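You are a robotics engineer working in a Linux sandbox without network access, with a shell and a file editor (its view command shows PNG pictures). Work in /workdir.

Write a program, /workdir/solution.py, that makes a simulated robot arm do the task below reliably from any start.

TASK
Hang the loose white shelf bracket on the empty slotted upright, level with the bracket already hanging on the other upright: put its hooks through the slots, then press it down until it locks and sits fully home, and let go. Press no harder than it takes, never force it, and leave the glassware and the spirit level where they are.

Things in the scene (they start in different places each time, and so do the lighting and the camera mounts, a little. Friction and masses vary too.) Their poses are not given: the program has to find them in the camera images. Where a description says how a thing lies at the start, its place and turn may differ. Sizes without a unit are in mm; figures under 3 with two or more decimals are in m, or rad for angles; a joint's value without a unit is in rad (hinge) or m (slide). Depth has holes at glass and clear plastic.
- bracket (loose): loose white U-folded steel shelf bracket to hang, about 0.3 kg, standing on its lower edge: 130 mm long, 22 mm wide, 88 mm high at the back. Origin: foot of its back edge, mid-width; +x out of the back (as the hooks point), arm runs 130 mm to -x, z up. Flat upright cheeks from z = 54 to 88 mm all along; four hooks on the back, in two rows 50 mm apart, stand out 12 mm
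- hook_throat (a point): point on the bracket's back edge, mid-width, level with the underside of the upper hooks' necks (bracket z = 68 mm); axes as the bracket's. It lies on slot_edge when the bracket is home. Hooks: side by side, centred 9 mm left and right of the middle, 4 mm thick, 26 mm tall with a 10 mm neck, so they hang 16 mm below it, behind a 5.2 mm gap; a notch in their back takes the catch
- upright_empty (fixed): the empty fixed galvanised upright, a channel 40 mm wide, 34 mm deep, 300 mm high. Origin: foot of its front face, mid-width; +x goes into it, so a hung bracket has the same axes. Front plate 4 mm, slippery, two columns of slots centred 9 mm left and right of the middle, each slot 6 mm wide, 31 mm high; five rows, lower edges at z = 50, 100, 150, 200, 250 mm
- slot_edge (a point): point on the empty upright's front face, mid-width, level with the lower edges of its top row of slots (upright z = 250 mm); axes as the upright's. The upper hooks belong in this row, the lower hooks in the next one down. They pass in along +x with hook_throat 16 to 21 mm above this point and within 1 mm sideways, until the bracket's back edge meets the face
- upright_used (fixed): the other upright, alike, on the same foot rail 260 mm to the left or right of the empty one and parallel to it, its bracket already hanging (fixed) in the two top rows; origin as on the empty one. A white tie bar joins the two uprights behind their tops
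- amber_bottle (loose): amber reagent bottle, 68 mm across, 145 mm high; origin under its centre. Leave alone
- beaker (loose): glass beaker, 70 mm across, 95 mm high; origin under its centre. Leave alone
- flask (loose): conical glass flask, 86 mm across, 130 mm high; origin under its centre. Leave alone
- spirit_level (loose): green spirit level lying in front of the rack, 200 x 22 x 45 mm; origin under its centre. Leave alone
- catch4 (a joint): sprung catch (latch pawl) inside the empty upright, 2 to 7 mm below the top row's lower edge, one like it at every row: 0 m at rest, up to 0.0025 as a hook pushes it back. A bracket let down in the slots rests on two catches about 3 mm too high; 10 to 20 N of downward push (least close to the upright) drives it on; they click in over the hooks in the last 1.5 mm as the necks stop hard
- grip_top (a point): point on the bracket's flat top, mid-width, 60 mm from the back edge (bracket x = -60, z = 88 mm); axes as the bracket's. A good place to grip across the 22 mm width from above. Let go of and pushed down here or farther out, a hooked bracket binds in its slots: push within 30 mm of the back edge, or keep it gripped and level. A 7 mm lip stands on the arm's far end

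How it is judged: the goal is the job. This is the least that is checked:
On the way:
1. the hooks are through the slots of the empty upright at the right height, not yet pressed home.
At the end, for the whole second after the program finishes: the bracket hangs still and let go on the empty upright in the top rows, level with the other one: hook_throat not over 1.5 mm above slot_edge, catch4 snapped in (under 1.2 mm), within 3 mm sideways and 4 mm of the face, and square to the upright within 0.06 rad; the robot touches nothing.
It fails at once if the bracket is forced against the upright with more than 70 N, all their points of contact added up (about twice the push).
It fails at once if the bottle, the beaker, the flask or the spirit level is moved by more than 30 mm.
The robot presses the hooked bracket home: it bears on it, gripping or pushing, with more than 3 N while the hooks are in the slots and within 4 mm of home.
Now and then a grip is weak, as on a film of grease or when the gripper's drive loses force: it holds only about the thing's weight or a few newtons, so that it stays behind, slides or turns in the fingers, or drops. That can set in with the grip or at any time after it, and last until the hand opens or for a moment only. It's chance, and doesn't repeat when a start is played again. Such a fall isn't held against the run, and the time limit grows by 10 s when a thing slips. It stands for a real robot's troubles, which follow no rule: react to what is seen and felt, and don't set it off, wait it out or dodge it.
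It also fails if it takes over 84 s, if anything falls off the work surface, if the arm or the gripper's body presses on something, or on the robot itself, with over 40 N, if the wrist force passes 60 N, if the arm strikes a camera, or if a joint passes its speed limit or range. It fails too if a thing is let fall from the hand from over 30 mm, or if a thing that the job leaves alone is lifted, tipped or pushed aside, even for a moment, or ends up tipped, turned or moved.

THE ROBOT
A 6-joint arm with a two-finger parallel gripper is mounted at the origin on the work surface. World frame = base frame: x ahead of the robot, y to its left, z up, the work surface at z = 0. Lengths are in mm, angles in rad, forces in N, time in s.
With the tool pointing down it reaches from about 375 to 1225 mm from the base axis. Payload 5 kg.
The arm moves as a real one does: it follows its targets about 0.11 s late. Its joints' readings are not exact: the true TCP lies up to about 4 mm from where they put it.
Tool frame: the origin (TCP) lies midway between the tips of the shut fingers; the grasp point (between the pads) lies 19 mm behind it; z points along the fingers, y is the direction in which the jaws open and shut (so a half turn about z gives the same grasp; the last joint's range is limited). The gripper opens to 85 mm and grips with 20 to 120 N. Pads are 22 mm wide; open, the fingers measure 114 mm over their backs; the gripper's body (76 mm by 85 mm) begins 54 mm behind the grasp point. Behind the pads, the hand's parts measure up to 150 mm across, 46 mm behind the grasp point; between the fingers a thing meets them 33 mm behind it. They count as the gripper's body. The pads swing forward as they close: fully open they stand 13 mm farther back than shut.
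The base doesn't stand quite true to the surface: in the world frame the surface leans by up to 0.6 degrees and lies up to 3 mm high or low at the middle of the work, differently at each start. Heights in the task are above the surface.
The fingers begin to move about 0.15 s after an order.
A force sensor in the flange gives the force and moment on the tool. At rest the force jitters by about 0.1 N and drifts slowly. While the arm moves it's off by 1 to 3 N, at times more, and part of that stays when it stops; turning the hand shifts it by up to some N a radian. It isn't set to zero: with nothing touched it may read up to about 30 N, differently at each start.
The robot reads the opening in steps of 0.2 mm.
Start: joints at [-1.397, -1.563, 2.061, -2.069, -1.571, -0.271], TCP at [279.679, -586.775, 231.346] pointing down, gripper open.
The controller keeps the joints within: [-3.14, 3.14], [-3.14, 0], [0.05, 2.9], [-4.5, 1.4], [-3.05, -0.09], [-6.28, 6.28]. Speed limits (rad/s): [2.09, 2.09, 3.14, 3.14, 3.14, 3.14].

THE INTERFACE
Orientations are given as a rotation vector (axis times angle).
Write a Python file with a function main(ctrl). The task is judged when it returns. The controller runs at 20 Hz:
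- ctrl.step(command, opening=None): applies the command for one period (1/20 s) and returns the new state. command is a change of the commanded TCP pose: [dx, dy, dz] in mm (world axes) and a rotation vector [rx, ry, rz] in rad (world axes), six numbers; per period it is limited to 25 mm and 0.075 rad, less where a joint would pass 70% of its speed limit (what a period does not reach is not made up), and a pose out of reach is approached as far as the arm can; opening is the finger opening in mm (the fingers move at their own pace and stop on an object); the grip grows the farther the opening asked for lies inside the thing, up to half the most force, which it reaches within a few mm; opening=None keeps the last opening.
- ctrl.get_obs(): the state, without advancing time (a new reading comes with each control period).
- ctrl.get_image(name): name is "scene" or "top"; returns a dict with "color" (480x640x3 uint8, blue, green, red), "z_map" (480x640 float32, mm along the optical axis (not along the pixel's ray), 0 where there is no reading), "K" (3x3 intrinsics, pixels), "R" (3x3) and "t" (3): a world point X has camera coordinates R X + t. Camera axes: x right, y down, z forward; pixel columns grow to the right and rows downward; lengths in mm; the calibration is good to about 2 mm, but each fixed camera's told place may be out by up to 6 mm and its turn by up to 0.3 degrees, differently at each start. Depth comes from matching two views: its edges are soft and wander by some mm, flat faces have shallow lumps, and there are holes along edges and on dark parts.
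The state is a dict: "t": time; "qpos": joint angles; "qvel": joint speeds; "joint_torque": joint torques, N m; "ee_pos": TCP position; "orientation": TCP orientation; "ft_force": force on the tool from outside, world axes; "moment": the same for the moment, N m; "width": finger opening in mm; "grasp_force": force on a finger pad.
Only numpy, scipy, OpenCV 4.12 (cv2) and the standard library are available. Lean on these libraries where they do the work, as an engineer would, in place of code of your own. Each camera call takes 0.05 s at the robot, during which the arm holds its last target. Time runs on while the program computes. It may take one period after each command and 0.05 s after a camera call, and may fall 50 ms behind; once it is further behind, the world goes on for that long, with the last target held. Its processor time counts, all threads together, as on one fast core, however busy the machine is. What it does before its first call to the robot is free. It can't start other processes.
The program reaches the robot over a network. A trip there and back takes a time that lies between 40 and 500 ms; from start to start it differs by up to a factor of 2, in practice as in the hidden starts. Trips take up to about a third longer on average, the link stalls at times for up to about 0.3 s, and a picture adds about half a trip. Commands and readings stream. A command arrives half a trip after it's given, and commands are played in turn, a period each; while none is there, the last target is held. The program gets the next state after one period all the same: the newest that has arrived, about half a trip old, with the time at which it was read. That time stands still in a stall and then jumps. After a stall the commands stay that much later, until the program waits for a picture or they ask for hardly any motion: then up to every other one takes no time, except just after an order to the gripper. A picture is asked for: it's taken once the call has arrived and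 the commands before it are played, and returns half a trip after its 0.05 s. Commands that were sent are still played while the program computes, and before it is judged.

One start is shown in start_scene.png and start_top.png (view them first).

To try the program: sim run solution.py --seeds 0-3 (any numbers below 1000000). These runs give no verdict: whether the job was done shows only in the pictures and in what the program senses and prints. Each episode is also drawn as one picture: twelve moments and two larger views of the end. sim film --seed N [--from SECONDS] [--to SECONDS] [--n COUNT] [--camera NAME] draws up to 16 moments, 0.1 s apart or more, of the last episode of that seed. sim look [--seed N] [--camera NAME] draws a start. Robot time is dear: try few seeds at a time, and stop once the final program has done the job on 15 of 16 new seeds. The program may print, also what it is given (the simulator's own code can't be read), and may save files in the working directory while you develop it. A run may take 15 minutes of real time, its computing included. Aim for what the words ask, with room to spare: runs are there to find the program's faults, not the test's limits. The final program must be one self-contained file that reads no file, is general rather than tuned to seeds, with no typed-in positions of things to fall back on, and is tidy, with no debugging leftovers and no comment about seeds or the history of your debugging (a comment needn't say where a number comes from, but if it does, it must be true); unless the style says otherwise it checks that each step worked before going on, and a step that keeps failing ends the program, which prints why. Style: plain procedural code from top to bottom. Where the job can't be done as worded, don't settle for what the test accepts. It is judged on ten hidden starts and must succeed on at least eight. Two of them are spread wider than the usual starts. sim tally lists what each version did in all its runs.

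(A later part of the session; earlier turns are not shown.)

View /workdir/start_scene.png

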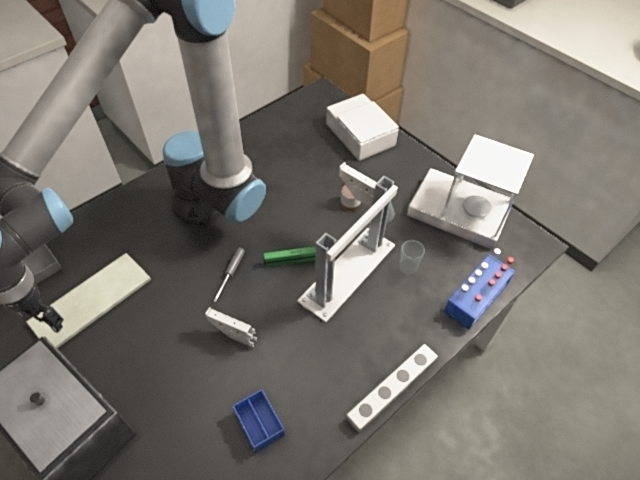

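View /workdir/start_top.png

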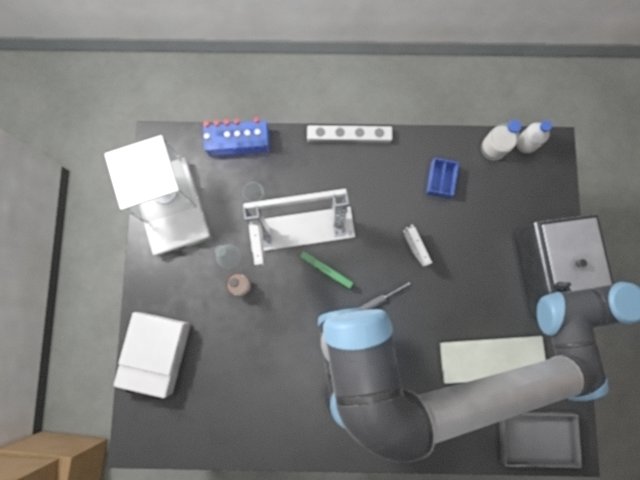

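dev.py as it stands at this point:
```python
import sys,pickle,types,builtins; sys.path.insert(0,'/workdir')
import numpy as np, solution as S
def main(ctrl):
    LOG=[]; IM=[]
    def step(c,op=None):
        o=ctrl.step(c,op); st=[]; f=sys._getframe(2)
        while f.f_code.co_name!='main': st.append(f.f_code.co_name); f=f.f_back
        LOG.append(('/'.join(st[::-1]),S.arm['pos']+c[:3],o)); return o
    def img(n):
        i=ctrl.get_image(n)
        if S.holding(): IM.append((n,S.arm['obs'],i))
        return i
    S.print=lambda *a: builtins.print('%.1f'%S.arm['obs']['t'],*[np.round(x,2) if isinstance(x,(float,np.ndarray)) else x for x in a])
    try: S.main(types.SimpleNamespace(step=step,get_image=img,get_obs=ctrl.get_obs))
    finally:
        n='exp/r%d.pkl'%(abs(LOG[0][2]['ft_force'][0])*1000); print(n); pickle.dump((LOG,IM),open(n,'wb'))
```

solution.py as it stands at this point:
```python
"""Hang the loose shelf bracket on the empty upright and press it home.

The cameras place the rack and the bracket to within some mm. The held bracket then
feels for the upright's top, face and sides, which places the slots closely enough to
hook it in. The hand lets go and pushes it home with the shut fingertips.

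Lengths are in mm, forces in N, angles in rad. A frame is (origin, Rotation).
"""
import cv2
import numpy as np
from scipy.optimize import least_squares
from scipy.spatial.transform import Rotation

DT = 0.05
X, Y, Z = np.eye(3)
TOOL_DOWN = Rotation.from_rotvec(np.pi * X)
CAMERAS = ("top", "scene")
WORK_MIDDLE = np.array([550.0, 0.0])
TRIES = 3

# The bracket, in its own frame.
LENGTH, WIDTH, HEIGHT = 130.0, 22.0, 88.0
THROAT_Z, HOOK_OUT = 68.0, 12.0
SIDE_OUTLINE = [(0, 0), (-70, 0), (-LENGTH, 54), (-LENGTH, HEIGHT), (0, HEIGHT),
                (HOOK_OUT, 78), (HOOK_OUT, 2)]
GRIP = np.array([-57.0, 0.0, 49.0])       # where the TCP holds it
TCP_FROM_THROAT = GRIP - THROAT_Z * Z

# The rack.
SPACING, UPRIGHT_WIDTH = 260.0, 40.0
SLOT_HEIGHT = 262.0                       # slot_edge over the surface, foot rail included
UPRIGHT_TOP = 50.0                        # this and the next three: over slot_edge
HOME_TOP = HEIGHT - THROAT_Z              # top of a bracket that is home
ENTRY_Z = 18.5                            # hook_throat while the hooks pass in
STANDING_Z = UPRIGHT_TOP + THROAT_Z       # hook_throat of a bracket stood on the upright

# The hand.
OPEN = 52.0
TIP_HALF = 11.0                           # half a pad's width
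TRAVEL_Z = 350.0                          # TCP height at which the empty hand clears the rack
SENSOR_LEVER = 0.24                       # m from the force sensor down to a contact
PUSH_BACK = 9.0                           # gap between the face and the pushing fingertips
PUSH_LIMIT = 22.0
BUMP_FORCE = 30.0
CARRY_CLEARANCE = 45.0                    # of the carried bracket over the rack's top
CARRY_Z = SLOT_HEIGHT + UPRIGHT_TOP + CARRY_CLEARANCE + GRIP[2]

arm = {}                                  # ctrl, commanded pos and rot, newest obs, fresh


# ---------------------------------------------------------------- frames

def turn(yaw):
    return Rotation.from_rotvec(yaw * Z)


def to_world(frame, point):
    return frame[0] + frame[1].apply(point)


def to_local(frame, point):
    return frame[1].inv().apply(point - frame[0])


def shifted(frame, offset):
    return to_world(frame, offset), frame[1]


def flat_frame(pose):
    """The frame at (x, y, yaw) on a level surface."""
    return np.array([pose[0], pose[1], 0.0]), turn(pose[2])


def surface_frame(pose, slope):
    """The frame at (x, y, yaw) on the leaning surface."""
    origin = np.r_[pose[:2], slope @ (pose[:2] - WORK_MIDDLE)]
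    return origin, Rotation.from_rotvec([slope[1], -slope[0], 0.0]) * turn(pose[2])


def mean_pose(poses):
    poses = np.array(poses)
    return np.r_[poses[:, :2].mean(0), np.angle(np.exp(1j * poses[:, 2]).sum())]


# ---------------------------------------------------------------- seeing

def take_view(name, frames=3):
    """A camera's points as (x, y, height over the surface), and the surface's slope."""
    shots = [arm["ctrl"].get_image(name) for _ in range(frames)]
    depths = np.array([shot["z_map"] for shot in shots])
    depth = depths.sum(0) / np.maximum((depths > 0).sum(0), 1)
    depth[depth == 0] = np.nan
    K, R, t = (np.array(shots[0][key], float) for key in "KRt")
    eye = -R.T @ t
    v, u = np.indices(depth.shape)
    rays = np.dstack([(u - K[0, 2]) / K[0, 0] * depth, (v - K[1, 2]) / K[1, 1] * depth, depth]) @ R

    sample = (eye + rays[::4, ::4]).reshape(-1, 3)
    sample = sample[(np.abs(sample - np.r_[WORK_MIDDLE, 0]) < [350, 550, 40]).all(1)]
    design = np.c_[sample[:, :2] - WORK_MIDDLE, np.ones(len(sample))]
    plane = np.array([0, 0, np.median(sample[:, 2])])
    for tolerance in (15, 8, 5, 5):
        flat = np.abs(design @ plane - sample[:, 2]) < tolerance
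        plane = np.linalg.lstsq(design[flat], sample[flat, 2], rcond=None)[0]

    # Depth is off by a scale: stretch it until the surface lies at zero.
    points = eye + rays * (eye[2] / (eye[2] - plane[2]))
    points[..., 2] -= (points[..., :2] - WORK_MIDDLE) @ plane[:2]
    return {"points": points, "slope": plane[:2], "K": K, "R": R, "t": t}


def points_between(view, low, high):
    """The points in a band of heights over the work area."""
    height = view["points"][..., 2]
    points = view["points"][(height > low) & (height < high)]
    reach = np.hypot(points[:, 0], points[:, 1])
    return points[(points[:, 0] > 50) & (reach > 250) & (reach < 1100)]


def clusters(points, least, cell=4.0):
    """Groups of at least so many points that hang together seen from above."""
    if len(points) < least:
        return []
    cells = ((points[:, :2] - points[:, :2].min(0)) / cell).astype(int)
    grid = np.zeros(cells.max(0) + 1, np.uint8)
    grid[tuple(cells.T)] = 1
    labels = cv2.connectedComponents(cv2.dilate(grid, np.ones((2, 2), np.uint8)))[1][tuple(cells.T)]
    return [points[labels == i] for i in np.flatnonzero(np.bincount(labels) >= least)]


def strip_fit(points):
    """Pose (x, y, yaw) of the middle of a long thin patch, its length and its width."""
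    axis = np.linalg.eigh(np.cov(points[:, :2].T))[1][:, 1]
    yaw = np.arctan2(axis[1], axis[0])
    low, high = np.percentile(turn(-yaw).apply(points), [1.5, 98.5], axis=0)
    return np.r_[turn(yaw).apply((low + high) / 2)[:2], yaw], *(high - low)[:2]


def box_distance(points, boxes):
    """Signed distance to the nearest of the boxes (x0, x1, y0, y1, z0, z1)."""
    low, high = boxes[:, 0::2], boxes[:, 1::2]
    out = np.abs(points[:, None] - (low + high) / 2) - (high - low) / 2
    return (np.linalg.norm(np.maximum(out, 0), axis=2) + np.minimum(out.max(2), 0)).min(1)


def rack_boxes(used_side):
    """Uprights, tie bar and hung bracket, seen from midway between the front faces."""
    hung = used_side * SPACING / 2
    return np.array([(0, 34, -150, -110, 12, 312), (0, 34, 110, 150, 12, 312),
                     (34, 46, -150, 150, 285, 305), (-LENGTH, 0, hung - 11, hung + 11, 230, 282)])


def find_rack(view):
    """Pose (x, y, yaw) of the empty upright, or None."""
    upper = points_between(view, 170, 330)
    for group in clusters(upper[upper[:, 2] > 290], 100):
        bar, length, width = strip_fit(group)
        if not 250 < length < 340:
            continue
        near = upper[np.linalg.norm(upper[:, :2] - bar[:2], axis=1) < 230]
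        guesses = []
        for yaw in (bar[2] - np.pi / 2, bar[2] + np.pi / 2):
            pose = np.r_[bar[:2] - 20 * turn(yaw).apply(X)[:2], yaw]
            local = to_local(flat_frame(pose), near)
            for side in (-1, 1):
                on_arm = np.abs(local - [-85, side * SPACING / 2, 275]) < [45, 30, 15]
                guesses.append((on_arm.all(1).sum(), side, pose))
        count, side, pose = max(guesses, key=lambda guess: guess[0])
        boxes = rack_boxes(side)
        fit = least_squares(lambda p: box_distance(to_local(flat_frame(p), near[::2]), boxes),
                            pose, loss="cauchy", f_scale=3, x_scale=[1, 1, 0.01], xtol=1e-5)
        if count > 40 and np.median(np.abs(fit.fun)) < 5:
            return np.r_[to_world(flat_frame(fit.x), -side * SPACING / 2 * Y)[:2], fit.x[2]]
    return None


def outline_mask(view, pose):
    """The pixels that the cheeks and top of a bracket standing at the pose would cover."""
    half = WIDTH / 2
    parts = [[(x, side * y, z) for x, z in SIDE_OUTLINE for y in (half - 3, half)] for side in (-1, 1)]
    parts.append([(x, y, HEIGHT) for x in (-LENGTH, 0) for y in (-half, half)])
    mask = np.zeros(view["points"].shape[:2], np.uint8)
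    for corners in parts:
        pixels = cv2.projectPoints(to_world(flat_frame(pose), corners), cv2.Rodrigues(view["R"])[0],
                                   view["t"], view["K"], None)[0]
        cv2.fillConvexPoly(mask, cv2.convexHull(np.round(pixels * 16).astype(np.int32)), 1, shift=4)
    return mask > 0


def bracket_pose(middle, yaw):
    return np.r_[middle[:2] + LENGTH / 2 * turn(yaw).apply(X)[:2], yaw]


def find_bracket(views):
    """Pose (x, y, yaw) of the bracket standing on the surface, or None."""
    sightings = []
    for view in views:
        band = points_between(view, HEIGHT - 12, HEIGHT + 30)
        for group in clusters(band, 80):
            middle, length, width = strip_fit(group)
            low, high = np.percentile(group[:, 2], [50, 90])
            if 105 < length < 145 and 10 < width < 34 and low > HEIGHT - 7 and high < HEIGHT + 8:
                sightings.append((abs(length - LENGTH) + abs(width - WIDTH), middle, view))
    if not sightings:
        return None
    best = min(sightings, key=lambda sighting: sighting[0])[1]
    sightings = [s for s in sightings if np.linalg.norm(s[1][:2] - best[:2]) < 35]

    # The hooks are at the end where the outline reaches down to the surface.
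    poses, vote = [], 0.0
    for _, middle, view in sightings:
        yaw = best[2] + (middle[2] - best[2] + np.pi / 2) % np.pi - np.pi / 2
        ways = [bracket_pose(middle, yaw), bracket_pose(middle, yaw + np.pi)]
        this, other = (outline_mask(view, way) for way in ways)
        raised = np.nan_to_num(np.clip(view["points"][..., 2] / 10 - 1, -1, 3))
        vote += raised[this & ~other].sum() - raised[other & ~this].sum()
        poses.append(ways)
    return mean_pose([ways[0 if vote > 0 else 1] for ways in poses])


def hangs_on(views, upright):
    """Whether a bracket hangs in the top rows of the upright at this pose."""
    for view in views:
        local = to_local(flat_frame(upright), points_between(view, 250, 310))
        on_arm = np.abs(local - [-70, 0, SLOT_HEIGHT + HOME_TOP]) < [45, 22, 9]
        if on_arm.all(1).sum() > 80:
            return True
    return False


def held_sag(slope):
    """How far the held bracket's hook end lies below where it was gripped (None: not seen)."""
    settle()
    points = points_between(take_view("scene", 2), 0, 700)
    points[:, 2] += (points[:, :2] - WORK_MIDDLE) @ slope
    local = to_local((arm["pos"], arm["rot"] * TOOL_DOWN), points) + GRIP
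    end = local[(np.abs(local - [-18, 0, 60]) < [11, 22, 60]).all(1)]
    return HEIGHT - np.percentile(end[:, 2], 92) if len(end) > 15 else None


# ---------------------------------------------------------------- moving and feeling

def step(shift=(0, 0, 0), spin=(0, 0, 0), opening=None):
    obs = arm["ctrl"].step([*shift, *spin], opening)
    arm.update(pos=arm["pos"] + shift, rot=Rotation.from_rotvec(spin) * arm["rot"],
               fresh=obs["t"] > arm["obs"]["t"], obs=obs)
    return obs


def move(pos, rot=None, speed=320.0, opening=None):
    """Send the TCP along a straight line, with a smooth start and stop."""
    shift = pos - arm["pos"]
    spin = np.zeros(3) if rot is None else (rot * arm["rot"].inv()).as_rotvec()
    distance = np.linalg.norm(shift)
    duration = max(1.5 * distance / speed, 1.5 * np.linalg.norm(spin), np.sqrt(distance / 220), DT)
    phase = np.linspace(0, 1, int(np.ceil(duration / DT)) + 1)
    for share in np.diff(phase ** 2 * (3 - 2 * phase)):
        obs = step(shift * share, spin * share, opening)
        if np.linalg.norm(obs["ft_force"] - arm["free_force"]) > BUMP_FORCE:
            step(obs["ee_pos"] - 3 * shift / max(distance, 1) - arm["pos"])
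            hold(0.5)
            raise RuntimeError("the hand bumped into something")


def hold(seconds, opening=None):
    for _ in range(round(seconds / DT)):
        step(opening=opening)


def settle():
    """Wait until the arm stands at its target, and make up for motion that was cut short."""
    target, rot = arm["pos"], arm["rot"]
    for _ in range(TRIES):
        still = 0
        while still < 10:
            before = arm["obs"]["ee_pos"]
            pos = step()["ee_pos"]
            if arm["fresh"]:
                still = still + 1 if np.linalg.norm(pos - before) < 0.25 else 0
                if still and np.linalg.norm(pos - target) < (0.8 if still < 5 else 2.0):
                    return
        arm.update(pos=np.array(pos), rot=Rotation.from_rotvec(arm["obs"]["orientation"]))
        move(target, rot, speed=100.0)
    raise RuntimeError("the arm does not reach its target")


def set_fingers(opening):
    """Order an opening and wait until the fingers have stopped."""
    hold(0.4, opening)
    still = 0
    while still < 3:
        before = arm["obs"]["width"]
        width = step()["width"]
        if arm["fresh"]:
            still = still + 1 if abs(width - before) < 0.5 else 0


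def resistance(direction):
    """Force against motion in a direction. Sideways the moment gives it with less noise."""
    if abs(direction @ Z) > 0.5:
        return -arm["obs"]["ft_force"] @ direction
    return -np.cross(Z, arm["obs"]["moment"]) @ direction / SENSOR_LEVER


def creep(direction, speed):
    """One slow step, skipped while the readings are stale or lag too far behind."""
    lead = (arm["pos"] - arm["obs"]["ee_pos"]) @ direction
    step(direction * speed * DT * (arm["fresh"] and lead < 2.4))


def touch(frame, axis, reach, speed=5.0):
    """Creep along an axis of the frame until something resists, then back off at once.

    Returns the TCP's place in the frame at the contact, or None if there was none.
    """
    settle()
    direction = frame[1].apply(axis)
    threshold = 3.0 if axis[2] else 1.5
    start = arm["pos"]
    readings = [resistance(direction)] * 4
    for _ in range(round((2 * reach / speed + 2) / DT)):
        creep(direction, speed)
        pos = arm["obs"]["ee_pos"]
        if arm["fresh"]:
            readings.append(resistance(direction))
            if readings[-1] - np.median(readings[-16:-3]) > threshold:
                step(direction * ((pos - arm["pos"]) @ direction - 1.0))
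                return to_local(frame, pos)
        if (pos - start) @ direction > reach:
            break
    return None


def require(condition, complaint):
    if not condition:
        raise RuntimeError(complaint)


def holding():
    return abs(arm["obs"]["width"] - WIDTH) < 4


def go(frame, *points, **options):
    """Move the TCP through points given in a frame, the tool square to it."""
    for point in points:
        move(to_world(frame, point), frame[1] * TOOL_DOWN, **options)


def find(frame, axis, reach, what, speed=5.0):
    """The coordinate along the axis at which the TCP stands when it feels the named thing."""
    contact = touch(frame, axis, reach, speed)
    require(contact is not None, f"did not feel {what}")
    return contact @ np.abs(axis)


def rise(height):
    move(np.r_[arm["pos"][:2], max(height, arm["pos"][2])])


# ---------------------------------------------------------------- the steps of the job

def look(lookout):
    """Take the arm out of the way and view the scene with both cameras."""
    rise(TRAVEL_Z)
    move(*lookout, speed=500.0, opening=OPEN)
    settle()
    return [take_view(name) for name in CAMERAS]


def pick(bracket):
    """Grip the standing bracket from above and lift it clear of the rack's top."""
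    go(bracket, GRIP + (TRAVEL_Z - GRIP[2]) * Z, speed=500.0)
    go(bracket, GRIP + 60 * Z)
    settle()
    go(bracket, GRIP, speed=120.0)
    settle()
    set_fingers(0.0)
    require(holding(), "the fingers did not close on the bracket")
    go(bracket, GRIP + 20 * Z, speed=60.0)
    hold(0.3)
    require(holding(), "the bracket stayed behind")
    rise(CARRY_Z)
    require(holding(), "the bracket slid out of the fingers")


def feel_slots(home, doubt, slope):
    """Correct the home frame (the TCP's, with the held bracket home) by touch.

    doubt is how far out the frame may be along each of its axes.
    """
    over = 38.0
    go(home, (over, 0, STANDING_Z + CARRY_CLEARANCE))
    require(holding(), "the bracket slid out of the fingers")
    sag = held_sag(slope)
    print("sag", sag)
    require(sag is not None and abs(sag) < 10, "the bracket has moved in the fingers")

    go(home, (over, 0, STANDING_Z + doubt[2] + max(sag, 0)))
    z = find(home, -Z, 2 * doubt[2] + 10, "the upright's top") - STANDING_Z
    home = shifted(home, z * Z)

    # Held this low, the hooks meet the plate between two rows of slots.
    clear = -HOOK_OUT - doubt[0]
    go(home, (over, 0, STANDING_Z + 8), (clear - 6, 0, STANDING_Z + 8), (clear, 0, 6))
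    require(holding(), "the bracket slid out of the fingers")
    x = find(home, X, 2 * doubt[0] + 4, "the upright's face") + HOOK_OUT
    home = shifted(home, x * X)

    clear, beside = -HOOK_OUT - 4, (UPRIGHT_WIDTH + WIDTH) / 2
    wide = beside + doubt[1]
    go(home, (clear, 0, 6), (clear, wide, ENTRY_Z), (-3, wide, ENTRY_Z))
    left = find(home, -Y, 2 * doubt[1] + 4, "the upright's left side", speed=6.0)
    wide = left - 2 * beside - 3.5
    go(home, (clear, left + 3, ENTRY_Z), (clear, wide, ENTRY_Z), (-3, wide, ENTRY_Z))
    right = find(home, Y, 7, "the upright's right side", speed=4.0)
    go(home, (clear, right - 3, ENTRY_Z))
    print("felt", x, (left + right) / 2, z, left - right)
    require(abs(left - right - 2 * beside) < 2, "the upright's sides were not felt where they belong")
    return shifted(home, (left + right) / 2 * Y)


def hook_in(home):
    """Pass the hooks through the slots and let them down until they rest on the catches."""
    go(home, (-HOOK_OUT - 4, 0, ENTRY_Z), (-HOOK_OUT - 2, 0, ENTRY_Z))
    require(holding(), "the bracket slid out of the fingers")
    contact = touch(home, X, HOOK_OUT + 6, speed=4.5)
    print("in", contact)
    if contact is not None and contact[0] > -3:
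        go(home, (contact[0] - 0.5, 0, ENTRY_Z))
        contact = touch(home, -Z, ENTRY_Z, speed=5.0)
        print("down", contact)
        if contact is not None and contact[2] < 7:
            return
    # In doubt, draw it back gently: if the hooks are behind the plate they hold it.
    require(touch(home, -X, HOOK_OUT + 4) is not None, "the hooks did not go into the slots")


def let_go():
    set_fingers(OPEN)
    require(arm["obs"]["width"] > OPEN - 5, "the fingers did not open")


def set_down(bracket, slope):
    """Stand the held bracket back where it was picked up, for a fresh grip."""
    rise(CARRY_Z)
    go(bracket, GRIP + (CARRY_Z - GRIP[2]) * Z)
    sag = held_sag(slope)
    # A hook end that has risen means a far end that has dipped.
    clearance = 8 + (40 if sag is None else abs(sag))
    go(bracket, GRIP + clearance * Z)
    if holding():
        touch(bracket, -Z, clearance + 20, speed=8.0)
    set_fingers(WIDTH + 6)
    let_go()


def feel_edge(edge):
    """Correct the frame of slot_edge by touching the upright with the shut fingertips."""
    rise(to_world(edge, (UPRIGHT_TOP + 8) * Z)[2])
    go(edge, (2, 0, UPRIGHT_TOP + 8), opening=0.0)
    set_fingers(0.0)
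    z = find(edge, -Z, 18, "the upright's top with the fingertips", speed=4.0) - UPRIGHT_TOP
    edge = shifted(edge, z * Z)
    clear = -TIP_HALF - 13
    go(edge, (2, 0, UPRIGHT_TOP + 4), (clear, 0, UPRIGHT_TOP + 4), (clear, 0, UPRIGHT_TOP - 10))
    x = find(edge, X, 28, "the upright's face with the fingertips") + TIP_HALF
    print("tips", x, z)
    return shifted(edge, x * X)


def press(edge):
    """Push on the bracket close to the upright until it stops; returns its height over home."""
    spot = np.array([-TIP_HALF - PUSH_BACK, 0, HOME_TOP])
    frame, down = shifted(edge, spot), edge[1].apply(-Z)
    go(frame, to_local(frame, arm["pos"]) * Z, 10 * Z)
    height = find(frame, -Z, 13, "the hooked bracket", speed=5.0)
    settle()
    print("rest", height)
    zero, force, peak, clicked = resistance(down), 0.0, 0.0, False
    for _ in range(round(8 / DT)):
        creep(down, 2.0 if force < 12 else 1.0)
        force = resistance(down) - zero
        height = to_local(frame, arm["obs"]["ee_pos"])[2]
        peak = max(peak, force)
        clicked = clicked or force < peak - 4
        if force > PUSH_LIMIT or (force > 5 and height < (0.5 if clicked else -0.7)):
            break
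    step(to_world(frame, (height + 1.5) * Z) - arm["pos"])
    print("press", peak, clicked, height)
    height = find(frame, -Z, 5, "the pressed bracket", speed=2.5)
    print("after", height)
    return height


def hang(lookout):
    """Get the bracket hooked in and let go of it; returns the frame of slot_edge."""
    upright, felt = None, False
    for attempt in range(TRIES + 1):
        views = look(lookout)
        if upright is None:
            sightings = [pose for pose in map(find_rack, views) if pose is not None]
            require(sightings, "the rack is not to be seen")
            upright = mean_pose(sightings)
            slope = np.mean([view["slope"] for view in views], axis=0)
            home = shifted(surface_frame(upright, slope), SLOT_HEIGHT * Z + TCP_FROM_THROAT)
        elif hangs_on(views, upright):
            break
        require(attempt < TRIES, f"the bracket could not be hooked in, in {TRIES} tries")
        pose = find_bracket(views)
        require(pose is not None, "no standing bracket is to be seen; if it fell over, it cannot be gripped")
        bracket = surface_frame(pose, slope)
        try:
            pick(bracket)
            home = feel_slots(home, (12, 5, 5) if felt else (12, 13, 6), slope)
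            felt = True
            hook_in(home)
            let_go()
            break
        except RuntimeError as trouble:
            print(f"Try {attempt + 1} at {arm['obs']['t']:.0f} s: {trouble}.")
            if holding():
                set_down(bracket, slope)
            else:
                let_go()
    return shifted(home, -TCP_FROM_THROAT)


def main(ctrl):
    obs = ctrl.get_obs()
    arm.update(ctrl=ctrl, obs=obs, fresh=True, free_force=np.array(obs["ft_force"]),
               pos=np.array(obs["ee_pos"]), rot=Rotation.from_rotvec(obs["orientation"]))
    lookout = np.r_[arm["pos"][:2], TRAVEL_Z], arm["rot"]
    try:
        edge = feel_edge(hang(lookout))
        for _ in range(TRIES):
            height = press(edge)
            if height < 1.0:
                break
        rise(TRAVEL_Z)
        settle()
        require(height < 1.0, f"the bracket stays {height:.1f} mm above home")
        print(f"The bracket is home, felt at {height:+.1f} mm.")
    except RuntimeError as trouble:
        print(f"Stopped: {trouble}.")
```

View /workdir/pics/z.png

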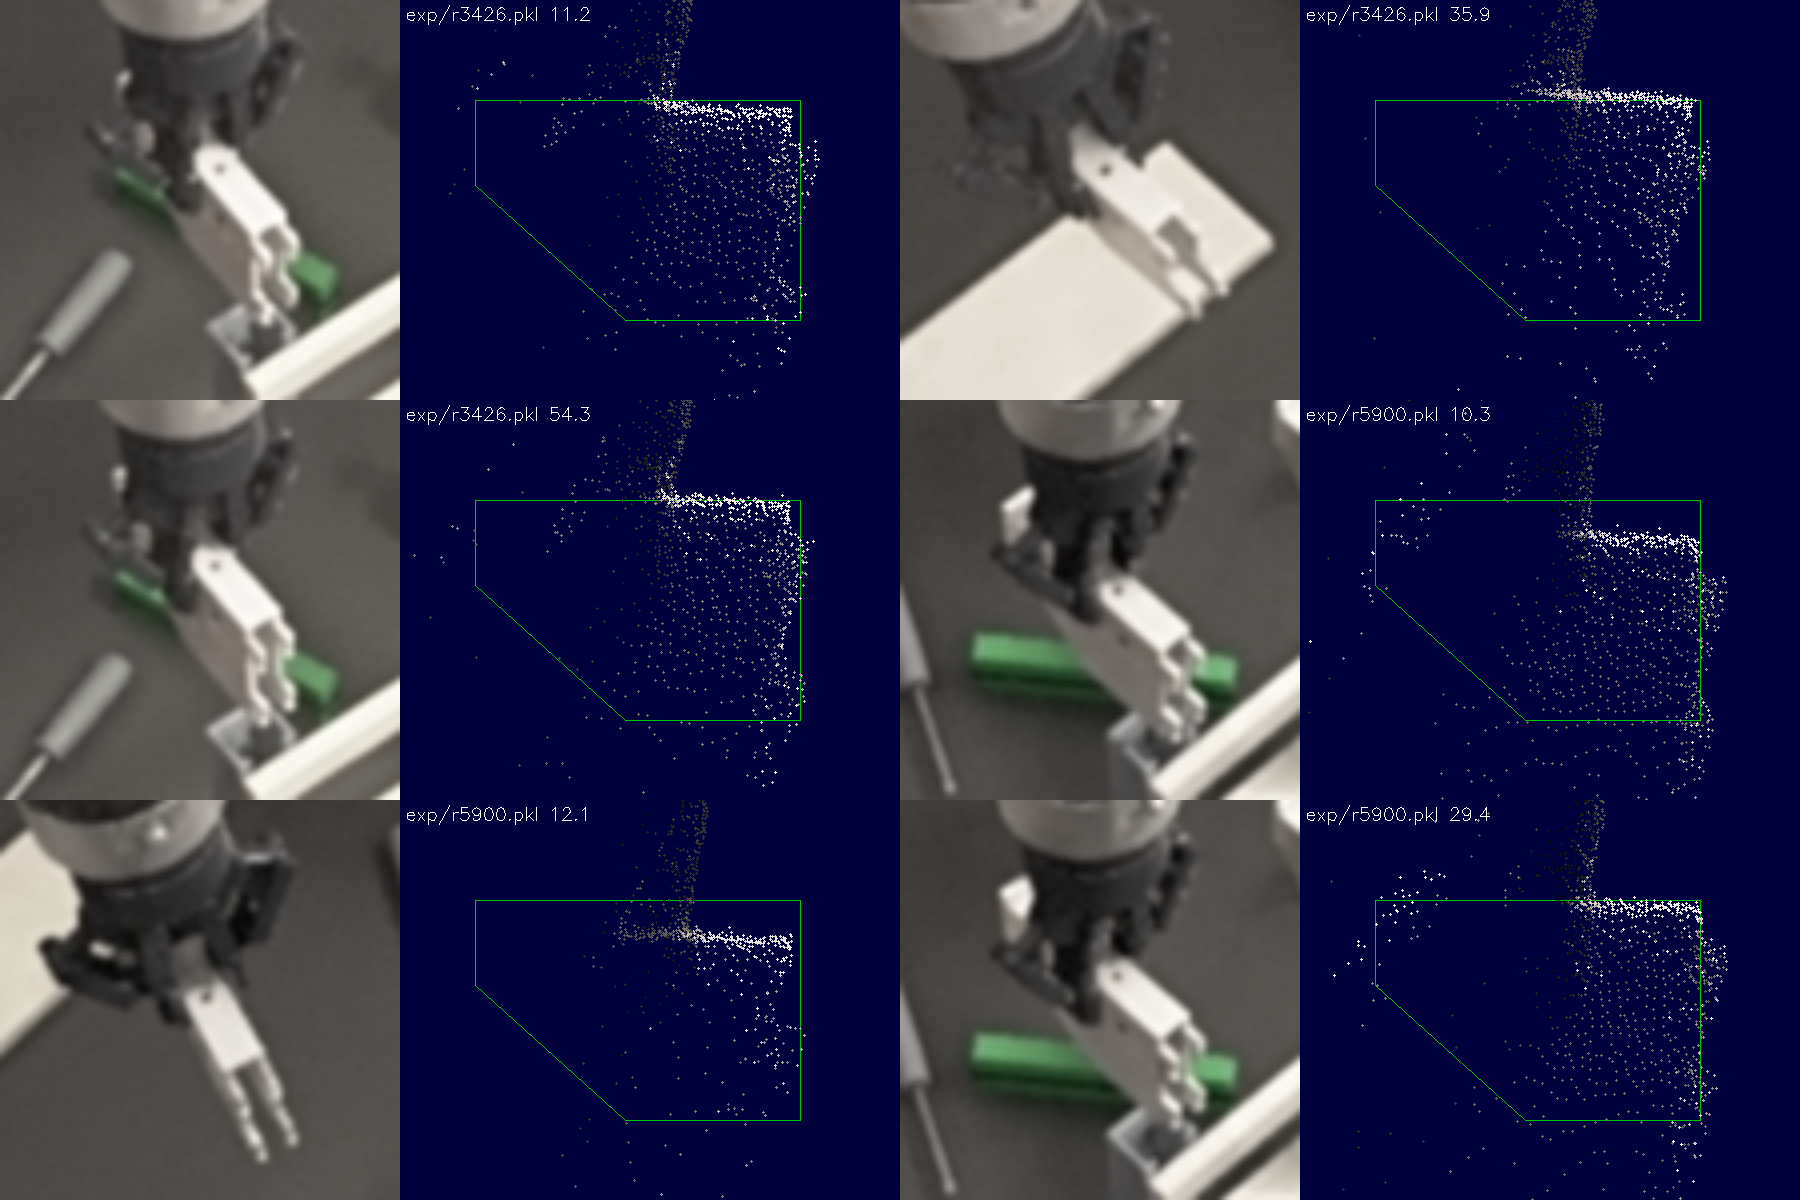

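```bash
cd /workdir; python3 - <<'E'
s=open('solution.py').read()
a=s.index('def go(frame'); b=s.index('def find(frame')
s=s[:a]+'''def go(frame, *points, tilt=0.0, **options):
    """Move the TCP through points given in a frame, the tool square to it or tilted about y."""
    for point in points:
        move(to_world(frame, point), frame[1] * Rotation.from_rotvec(tilt * Y) * TOOL_DOWN, **options)


'''+s[b:]
s=s.replace('''               fresh=obs["t"] > arm["obs"]["t"], obs=obs)''','''               fresh=obs["t"] > arm["obs"]["t"], obs=obs,
               least_grip=min(arm["least_grip"], obs["grasp_force"]))''')
a=s.index('def pick(')
s=s[:a]+'''def pick(bracket, slope):
    """Grip the standing bracket from above and lift it clear of the rack's top."""
    go(bracket, GRIP + (TRAVEL_Z - GRIP[2]) * Z, GRIP + 60 * Z, speed=500.0)
    settle()
    go(bracket, GRIP, speed=120.0)
    settle()
    set_fingers(0.0)
    require(holding(), "the fingers did not close on the bracket")
    arm["least_grip"] = arm["obs"]["grasp_force"]
    go(bracket, GRIP + 20 * Z, speed=60.0)
    sag = held_sag(slope)
    print("low sag", sag, arm["least_grip"])
    require(holding() and arm["least_grip"] > FIRM_GRIP, "the grip gave way")
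    require(sag is None or abs(sag) < MOST_SAG, "the bracket did not come up with the hand")
    rise(CARRY_Z)


def feel_slots(home, side_doubt, slope):
    """How far the TCP's place with the held bracket home lies from the home frame's origin."""
    over = 38.0
    require(holding(), "the bracket slid out of the fingers")
    go(home, (over, 0, STANDING_Z + CARRY_CLEARANCE), speed=420.0)
    sag = held_sag(slope)
    print("sag", sag)
    require(holding(), "the bracket slid out of the fingers")
    require(sag is not None and abs(sag) < MOST_SAG, "the bracket has moved in the fingers")

    go(home, (over, 0, STANDING_Z + 6 + max(sag, 0)))
    z = find(home, -Z, 22, "the upright's top", speed=6.0) - STANDING_Z

    # Held this low, the hooks meet the plate between two rows of slots.
    clear = -HOOK_OUT - 12
    go(home, (over, 0, z + STANDING_Z + 8), (clear - 6, 0, z + STANDING_Z + 8), (clear, 0, z + 6))
    require(holding(), "the bracket slid out of the fingers")
    x = find(home, X, 26, "the upright's face") + HOOK_OUT

    home = shifted(home, (x, 0, z))
    clear, beside = -HOOK_OUT - 4, (UPRIGHT_WIDTH + WIDTH) / 2
    wide = beside + side_doubt
    go(home, (clear, 0, 6), (clear, wide, ENTRY_Z), (-3, wide, ENTRY_Z))
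    left = find(home, -Y, 2 * side_doubt + 2, "the upright's left side", speed=7.0)
    wide = left - 2 * beside - 3
    go(home, (clear, left + 3, ENTRY_Z), (clear, wide, ENTRY_Z), (-3, wide, ENTRY_Z))
    right = find(home, Y, 6, "the upright's right side")
    go(home, (clear, right - 3, ENTRY_Z))
    print("felt", x, (left + right) / 2, z, left - right)
    require(abs(left - right - 2 * beside) < 2, "the upright's sides were not felt where they belong")
    return np.array([x, (left + right) / 2, z])


def swing(tilt):
    """The TCP's shift that keeps the middle of the bracket's back in place as the tool tilts."""
    pivot = HEIGHT / 2 * Z - GRIP
    return pivot - Rotation.from_rotvec(tilt * Y).apply(pivot)


def square_up(home, spot, tilt):
    """Lay the back of a bracket that has turned in the fingers flat on the upright's face.

    Leant one way its top corner meets the face, the other way its foot; the difference in
    depth gives the turn. Returns the new contact (None if none was felt) and tilt.
    """
    lean, depths = 0.06, []
    for way in (lean, -lean):
        go(home, spot + swing(way) - (HEIGHT / 2 * lean + 1.5) * X, tilt=tilt + way)
        contact = touch(home, X, 10)
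        if contact is None:
            return None, tilt
        depths.append((contact - swing(way))[0])
    change = (depths[0] - depths[1]) / HEIGHT
    print("square", depths[0], depths[1], change * 100)
    go(home, np.r_[np.mean(depths), spot[1:]] + swing(change), tilt=tilt + change)
    return touch(home, X, 8), tilt + change


def hook_in(home):
    """Pass the hooks through the slots and let them down until they rest on the catches."""
    clear = -HOOK_OUT - 3
    for height in (ENTRY_Z, ENTRY_Z - 3.5, ENTRY_Z + 3.5):
        require(holding(), "the bracket slid out of the fingers")
        go(home, np.r_[clear, to_local(home, arm["pos"])[1:]], (clear, 0, height))
        contact = touch(home, X, HOOK_OUT + 8)
        print("in", contact)
        if contact is None or contact[0] > -HOOK_OUT / 2:
            break
    else:
        go(home, (clear - 3, 0, height))
        raise RuntimeError("the hooks did not find the slots")

    tilt = 0.0
    for attempt in range(TRIES):
        if contact is None:
            break
        go(home, contact * (1, 0, 1) - 0.5 * X, tilt=tilt)
        rest = touch(home, -Z, ENTRY_Z + 3, speed=6.0)
        print("down", contact, rest)
        if rest is not None and contact[2] - rest[2] > 10:
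            return
        if rest is None or contact[2] - rest[2] > 6 or attempt == TRIES - 1:
            break
        contact, tilt = square_up(home, np.array([contact[0], 0, rest[2] + 2.2]), tilt)
    # In doubt, draw it back gently: hooks that are behind the plate hold it.
    require(touch(home, -X, HOOK_OUT + 5, speed=6.0) is not None, "the hooks did not catch in the slots")


def let_go():
    set_fingers(OPEN)
    require(arm["obs"]["width"] > OPEN - 5, "the fingers did not open")


def set_down(bracket, slope):
    """Stand the held bracket back where it was picked up, for a fresh grip."""
    if to_local(bracket, arm["pos"])[2] > HEIGHT:
        rise(CARRY_Z)
        go(bracket, GRIP + (CARRY_Z - GRIP[2]) * Z, speed=420.0)
        sag = held_sag(slope)
        go(bracket, GRIP + (48 if sag is None else 8 + abs(sag)) * Z)
    if holding():
        touch(bracket, -Z, to_local(bracket, arm["pos"])[2] - GRIP[2] + 6, speed=8.0)
    set_fingers(WIDTH + 6)


def hang(lookout):
    """Get the bracket hooked in and let go of it; returns the frame of slot_edge."""
    upright, felt = None, None
    for attempt in range(TRIES + 1):
        views = look(lookout)
        if upright is None:
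            sightings = [pose for pose in map(find_rack, views) if pose is not None]
            require(sightings, "the rack is not to be seen")
            upright = mean_pose(sightings)
            slope = np.mean([view["slope"] for view in views], axis=0)
            edge = shifted(surface_frame(upright, slope), SLOT_HEIGHT * Z)
        elif hangs_on(views, upright):
            return edge
        require(attempt < TRIES, f"the bracket could not be hooked in, in {TRIES} tries")
        pose = find_bracket(views)
        require(pose is not None, "no standing bracket is to be seen (a fallen one cannot be gripped)")
        bracket = surface_frame(pose, slope)
        home = shifted(edge, TCP_FROM_THROAT)
        try:
            pick(bracket, slope)
            felt = feel_slots(home, 12 if felt is None else 5, slope)
            edge = shifted(edge, felt[1] * Y)
            hook_in(shifted(home, felt))
            let_go()
            # The depth felt is as much a matter of the grip as of the upright's place.
            return shifted(edge, felt[0] / 2 * X)
        except RuntimeError as trouble:
            print(f"Try {attempt + 1}, at {arm['obs']['t']:.0f} s: {trouble}.")
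            if holding():
                set_down(bracket, slope)
            let_go()


def feel_top(edge):
    """Correct the height of slot_edge by touching the upright's top with the shut fingertips."""
    rise(to_world(edge, (UPRIGHT_TOP + 11) * Z)[2])
    go(edge, (2, 0, UPRIGHT_TOP + 11), opening=0.0)
    set_fingers(0.0)
    require(arm["obs"]["width"] < 3, "the fingers did not shut")
    z = find(edge, -Z, 20, "the upright's top with the fingertips") - UPRIGHT_TOP
    print("tips", z)
    edge = shifted(edge, z * Z)
    go(edge, (2, 0, UPRIGHT_TOP + 5), (PUSH_X, 0, UPRIGHT_TOP + 5))
    return edge


def press(edge):
    """Push on the bracket until the catches click in and it stops; returns its height over home."""
    spot, down = shifted(edge, (PUSH_X, 0, HOME_TOP)), edge[1].apply(-Z)
    height = 8.0
    go(spot, height * Z, speed=60.0)
    settle()
    zero, force, peak, clicked = resistance(down), 0.0, 0.0, False
    for _ in range(round(10 / DT)):
        creep(down, 1.0 if force > 12 else 2.0 if force > 2 or height < 4 else 4.0)
        force = resistance(down) - zero
        height = to_local(spot, arm["obs"]["ee_pos"])[2]
        peak = max(peak, force)
        clicked = clicked or force < peak - 4
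        if force > PUSH_LIMIT or height < -4 or (force > 5 and height < (0.5 if clicked else -0.5)):
            break
    step(to_world(spot, (height + 2) * Z) - arm["pos"])
    print(f"Pushed with {peak:.0f} N, {'a' if clicked else 'no'} click, to {height:+.1f} mm.")
    return height


def main(ctrl):
    obs = ctrl.get_obs()
    arm.update(ctrl=ctrl, obs=obs, fresh=True, least_grip=0.0, free_force=np.array(obs["ft_force"]),
               pos=np.array(obs["ee_pos"]), rot=Rotation.from_rotvec(obs["orientation"]))
    lookout = np.r_[arm["pos"][:2], TRAVEL_Z], arm["rot"]
    try:
        edge = feel_top(hang(lookout))
        for _ in range(TRIES):
            height = press(edge)
            if height < 0.6:
                break
        rise(TRAVEL_Z)
        settle()
        require(height > -2, "the bracket was not felt on the upright")
        require(height < 0.6, f"the bracket stays {height:.1f} mm above home")
        print("The bracket is home.")
    except RuntimeError as trouble:
        print(f"Stopped: {trouble}.")
'''
s=s.replace('''TIP_HALF = 11.0                           # half a pad's width
''','''FIRM_GRIP = 35.0
MOST_SAG = 10.0                           # shift in the fingers that calls for a fresh grip
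''').replace('''PUSH_BACK = 9.0                           # gap between the face and the pushing fingertips''','''PUSH_X = -21.0                            # where the fingertips push, from the upright's face''')
open('solution.py','w').write(s)
E
for t in 50 -50; do cat > inj$t.py <<E
import sys; sys.path.insert(0,'/workdir')
import solution as S, dev, numpy as np
pick=S.pick
def p(b,slope):
    R=S.Rotation.from_rotvec(-$t/1000*S.Y); g=np.array([-57,0,68.])
    S.pick=pick
    pick((S.to_world(b,g-R.apply(g)),b[1]*R),slope)
S.pick=p
main=dev.main
E
done
sim run dev.py --seeds 7 | grep -v picture; sim run inj50.py --seeds 2 | grep -v picture;  sim run inj-50.py --seeds 3 | grep -v picture
```

```text
seed 7: ran (41.83 s)
  peaks (forces smoothed over 0.04 s; joint_speed as a share of its limit): {'wrist_N': 11.46, 'joint_speed': 0.37}
  printed:
    7.6 low sag -0.13 58.7
    11.0 sag 1.27
    23.4 felt -1.49 0.17 0.94 61.95
    27.5 in [-0.24  0.08 18.14]
    30.4 down [-0.24  0.08 18.14] [-0.96  0.05  3.19]
    34.7 tips 3.09
    39.6 Pushed with 10 N, a click, to -0.5 mm.
    40.4 The bracket is home.
    exp/r3426.pkl
1 run
seed 2: ran (48.79 s)
  peaks (forces smoothed over 0.04 s; joint_speed as a share of its limit): {'wrist_N': 12.14, 'joint_speed': 0.42}
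  printed:
    8.4 low sag 1.88 59.36
    11.8 sag 3.21
    25.1 felt 0.14 -1.24 1.76 62.05
    28.9 in [-1.77  0.06 18.2 ]
    29.5 down [-1.77  0.06 18.2 ] [-2.280e+00  1.000e-02  1.757e+01]
    32.8 square -4.17 0.43 -5.23
    36.8 down [ 0.2   0.07 16.4 ] [-0.47  0.04  2.1 ]
    41.5 tips 1.11
    46.5 Pushed with 11 N, a click, to -0.5 mm.
    47.4 The bracket is home.
    exp/r399.pkl
1 run
seed 3: ran (46.24 s)
  peaks (forces smoothed over 0.04 s; joint_speed as a share of its limit): {'wrist_N': 13.93, 'joint_speed': 0.29}
  printed:
    7.1 low sag -3.01 58.62
    10.4 sag -0.51
    22.1 felt -2.74 0.04 0.42 62.18
    26.1 in [-0.78  0.13 18.1 ]
    27.3 down [-0.78  0.13 18.1 ] [-1.41  0.08 13.3 ]
    30.3 square 0.58 -3.36 4.48
    34.3 down [ 1.36  0.13 17.66] [0.64 0.09 4.13]
    39.1 tips 0.04
    44.0 Pushed with 11 N, a click, to -0.5 mm.
    44.8 The bracket is home.
    exp/r5900.pkl
1 run
```

```bash
cd /workdir; python3 - <<'E'
s=open('solution.py').read()
s=s.replace('''        contact, tilt = square_up(home, np.array([contact[0], 0, rest[2] + 2.2]), tilt)''','''        free = max(rest[2] + 2.2, contact[2] - 1)
        contact, tilt = square_up(home, np.array([contact[0], 0, free]), tilt)''')
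open('solution.py','w').write(s)
E
rm exp/r*.pkl; sim run dev.py --seeds 8-17 | grep -v picture
```

```text
seed 8: ran (42.0 s)
  peaks (forces smoothed over 0.04 s; joint_speed as a share of its limit): {'wrist_N': 11.8, 'joint_speed': 0.38}
  printed:
    7.3 low sag 0.85 59.4
    11.0 sag 3.83
    23.2 felt -2.35 3.46 1.63 61.84
    27.5 in [-0.03  0.05 18.14]
    30.4 down [-0.03  0.05 18.14] [-0.76  0.05  3.47]
    34.9 tips 2.05
    39.6 Pushed with 11 N, a click, to -0.3 mm.
    40.6 The bracket is home.
    exp/r292.pkl
seed 9: ran (42.57 s)
  peaks (forces smoothed over 0.04 s; joint_speed as a share of its limit): {'wrist_N': 11.87, 'joint_speed': 0.33}
  printed:
    7.6 low sag 1.42 61.72
    11.2 sag 1.81
    23.7 felt -5.21 -5.46 0.38 62.16
    27.8 in [-0.07  0.08 18.14]
    30.7 down [-0.07  0.08 18.14] [-0.79  0.05  3.29]
    35.4 tips 1.19
    40.3 Pushed with 10 N, a click, to -0.4 mm.
    41.2 The bracket is home.
    exp/r6354.pkl
seed 10: ran (40.59 s)
  peaks (forces smoothed over 0.04 s; joint_speed as a share of its limit): {'wrist_N': 12.38, 'joint_speed': 0.35}
  printed:
    7.8 low sag 0.53 58.86
    10.8 sag -1.38
    22.2 felt -5.92 -2.95 0.83 62.07
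    26.3 in [-0.12  0.04 18.12]
    29.2 down [-0.12  0.04 18.12] [-0.55 -0.01  3.56]
    33.5 tips 2.98
    38.4 Pushed with 11 N, a click, to -0.5 mm.
    39.2 The bracket is home.
    exp/r4109.pkl
seed 11: ran (68.61 s)
  peaks (forces smoothed over 0.04 s; joint_speed as a share of its limit): {'wrist_N': 13.17, 'joint_speed': 0.34}
  printed:
    6.8 low sag 15.84 6.92
    6.8 Try 1, at 7 s: the grip gave way.
    20.6 low sag -1.79 23.64
    20.6 Try 2, at 21 s: the grip gave way.
    33.2 low sag -1.92 59.25
    37.3 sag 1.67
    49.3 felt 0.27 2.86 1.37 62.09
    53.4 in [-1.100e-01 -1.000e-02  1.808e+01]
    56.5 down [-1.100e-01 -1.000e-02  1.808e+01] [-0.88 -0.    3.2 ]
    61.3 tips 0.42
    66.4 Pushed with 12 N, a click, to -0.6 mm.
    67.2 The bracket is home.
    exp/r9668.pkl
seed 12: ran (43.33 s)
  peaks (forces smoothed over 0.04 s; joint_speed as a share of its limit): {'wrist_N': 13.78, 'joint_speed': 0.38}
  printed:
    7.9 low sag -0.1 59.11
    11.3 sag 1.62
    25.1 felt 1.12 -3.81 0.58 61.86
    29.3 in [-0.    0.06 18.07]
    32.3 down [-0.    0.06 18.07] [-0.73  0.05  3.45]
    36.3 tips 4.25
    41.1 Pushed with 11 N, a click, to -0.4 mm.
    41.9 The bracket is home.
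    exp/r5318.pkl
seed 13: ran (43.03 s)
  peaks (forces smoothed over 0.04 s; joint_speed as a share of its limit): {'wrist_N': 12.7, 'joint_speed': 0.31}
  printed:
    7.6 low sag 0.6 59.16
    11.0 sag 2.75
    24.2 felt -2.75 -1.67 0.55 61.51
    28.4 in [-0.04  0.1  18.15]
    31.4 down [-0.04  0.1  18.15] [-0.72  0.07  3.57]
    36.0 tips 1.38
    40.8 Pushed with 11 N, a click, to -0.4 mm.
    41.6 The bracket is home.
    exp/r3453.pkl
seed 14: ran (40.58 s)
  peaks (forces smoothed over 0.04 s; joint_speed as a share of its limit): {'wrist_N': 13.83, 'joint_speed': 0.39}
  printed:
    7.0 low sag -1.59 59.13
    10.5 sag 0.39
    22.6 felt -4.71 -7.07 0.51 61.9
    26.6 in [-1.000e-02  1.500e-01  1.813e+01]
    29.4 down [-1.000e-02  1.500e-01  1.813e+01] [-0.55  0.04  3.62]
    33.6 tips 3.11
    38.4 Pushed with 12 N, a click, to -0.5 mm.
    39.2 The bracket is home.
    exp/r8063.pkl
seed 15: ran (45.53 s)
  peaks (forces smoothed over 0.04 s; joint_speed as a share of its limit): {'wrist_N': 10.53, 'joint_speed': 0.36}
  printed:
    7.9 low sag -1.0 60.28
    12.6 sag 3.83
    25.9 felt -0.73 -0.82 -0.29 61.95
    30.1 in [-0.08 -0.07 18.11]
    33.2 down [-0.08 -0.07 18.11] [-0.6  -0.03  3.36]
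    38.3 tips -1.19
    43.2 Pushed with 10 N, a click, to -0.5 mm.
    44.1 The bracket is home.
    exp/r2666.pkl
seed 16: ran (41.53 s)
  peaks (forces smoothed over 0.04 s; joint_speed as a share of its limit): {'wrist_N': 12.08, 'joint_speed': 0.4}
  printed:
    7.4 low sag 0.56 58.89
    11.1 sag 1.89
    23.6 felt -1.53 -2.48 1.22 61.81
    27.7 in [-0.07  0.05 18.17]
    30.5 down [-0.07  0.05 18.17] [-0.78  0.04  3.33]
    34.2 tips 5.31
    39.3 Pushed with 10 N, a click, to -0.5 mm.
    40.1 The bracket is home.
    exp/r7284.pkl
seed 17: ran (41.47 s)
  peaks (forces smoothed over 0.04 s; joint_speed as a share of its limit): {'wrist_N': 11.59, 'joint_speed': 0.33}
  printed:
    7.5 low sag 0.92 59.51
    11.1 sag 0.77
    23.1 felt -0.99 0.67 0.73 62.28
    27.2 in [-0.33  0.02 18.14]
    30.1 down [-0.33  0.02 18.14] [-1.02  0.02  3.35]
    34.4 tips 2.65
    39.2 Pushed with 10 N, a click, to -0.5 mm.
    40.1 The bracket is home.
    exp/r16123.pkl
10 run
```

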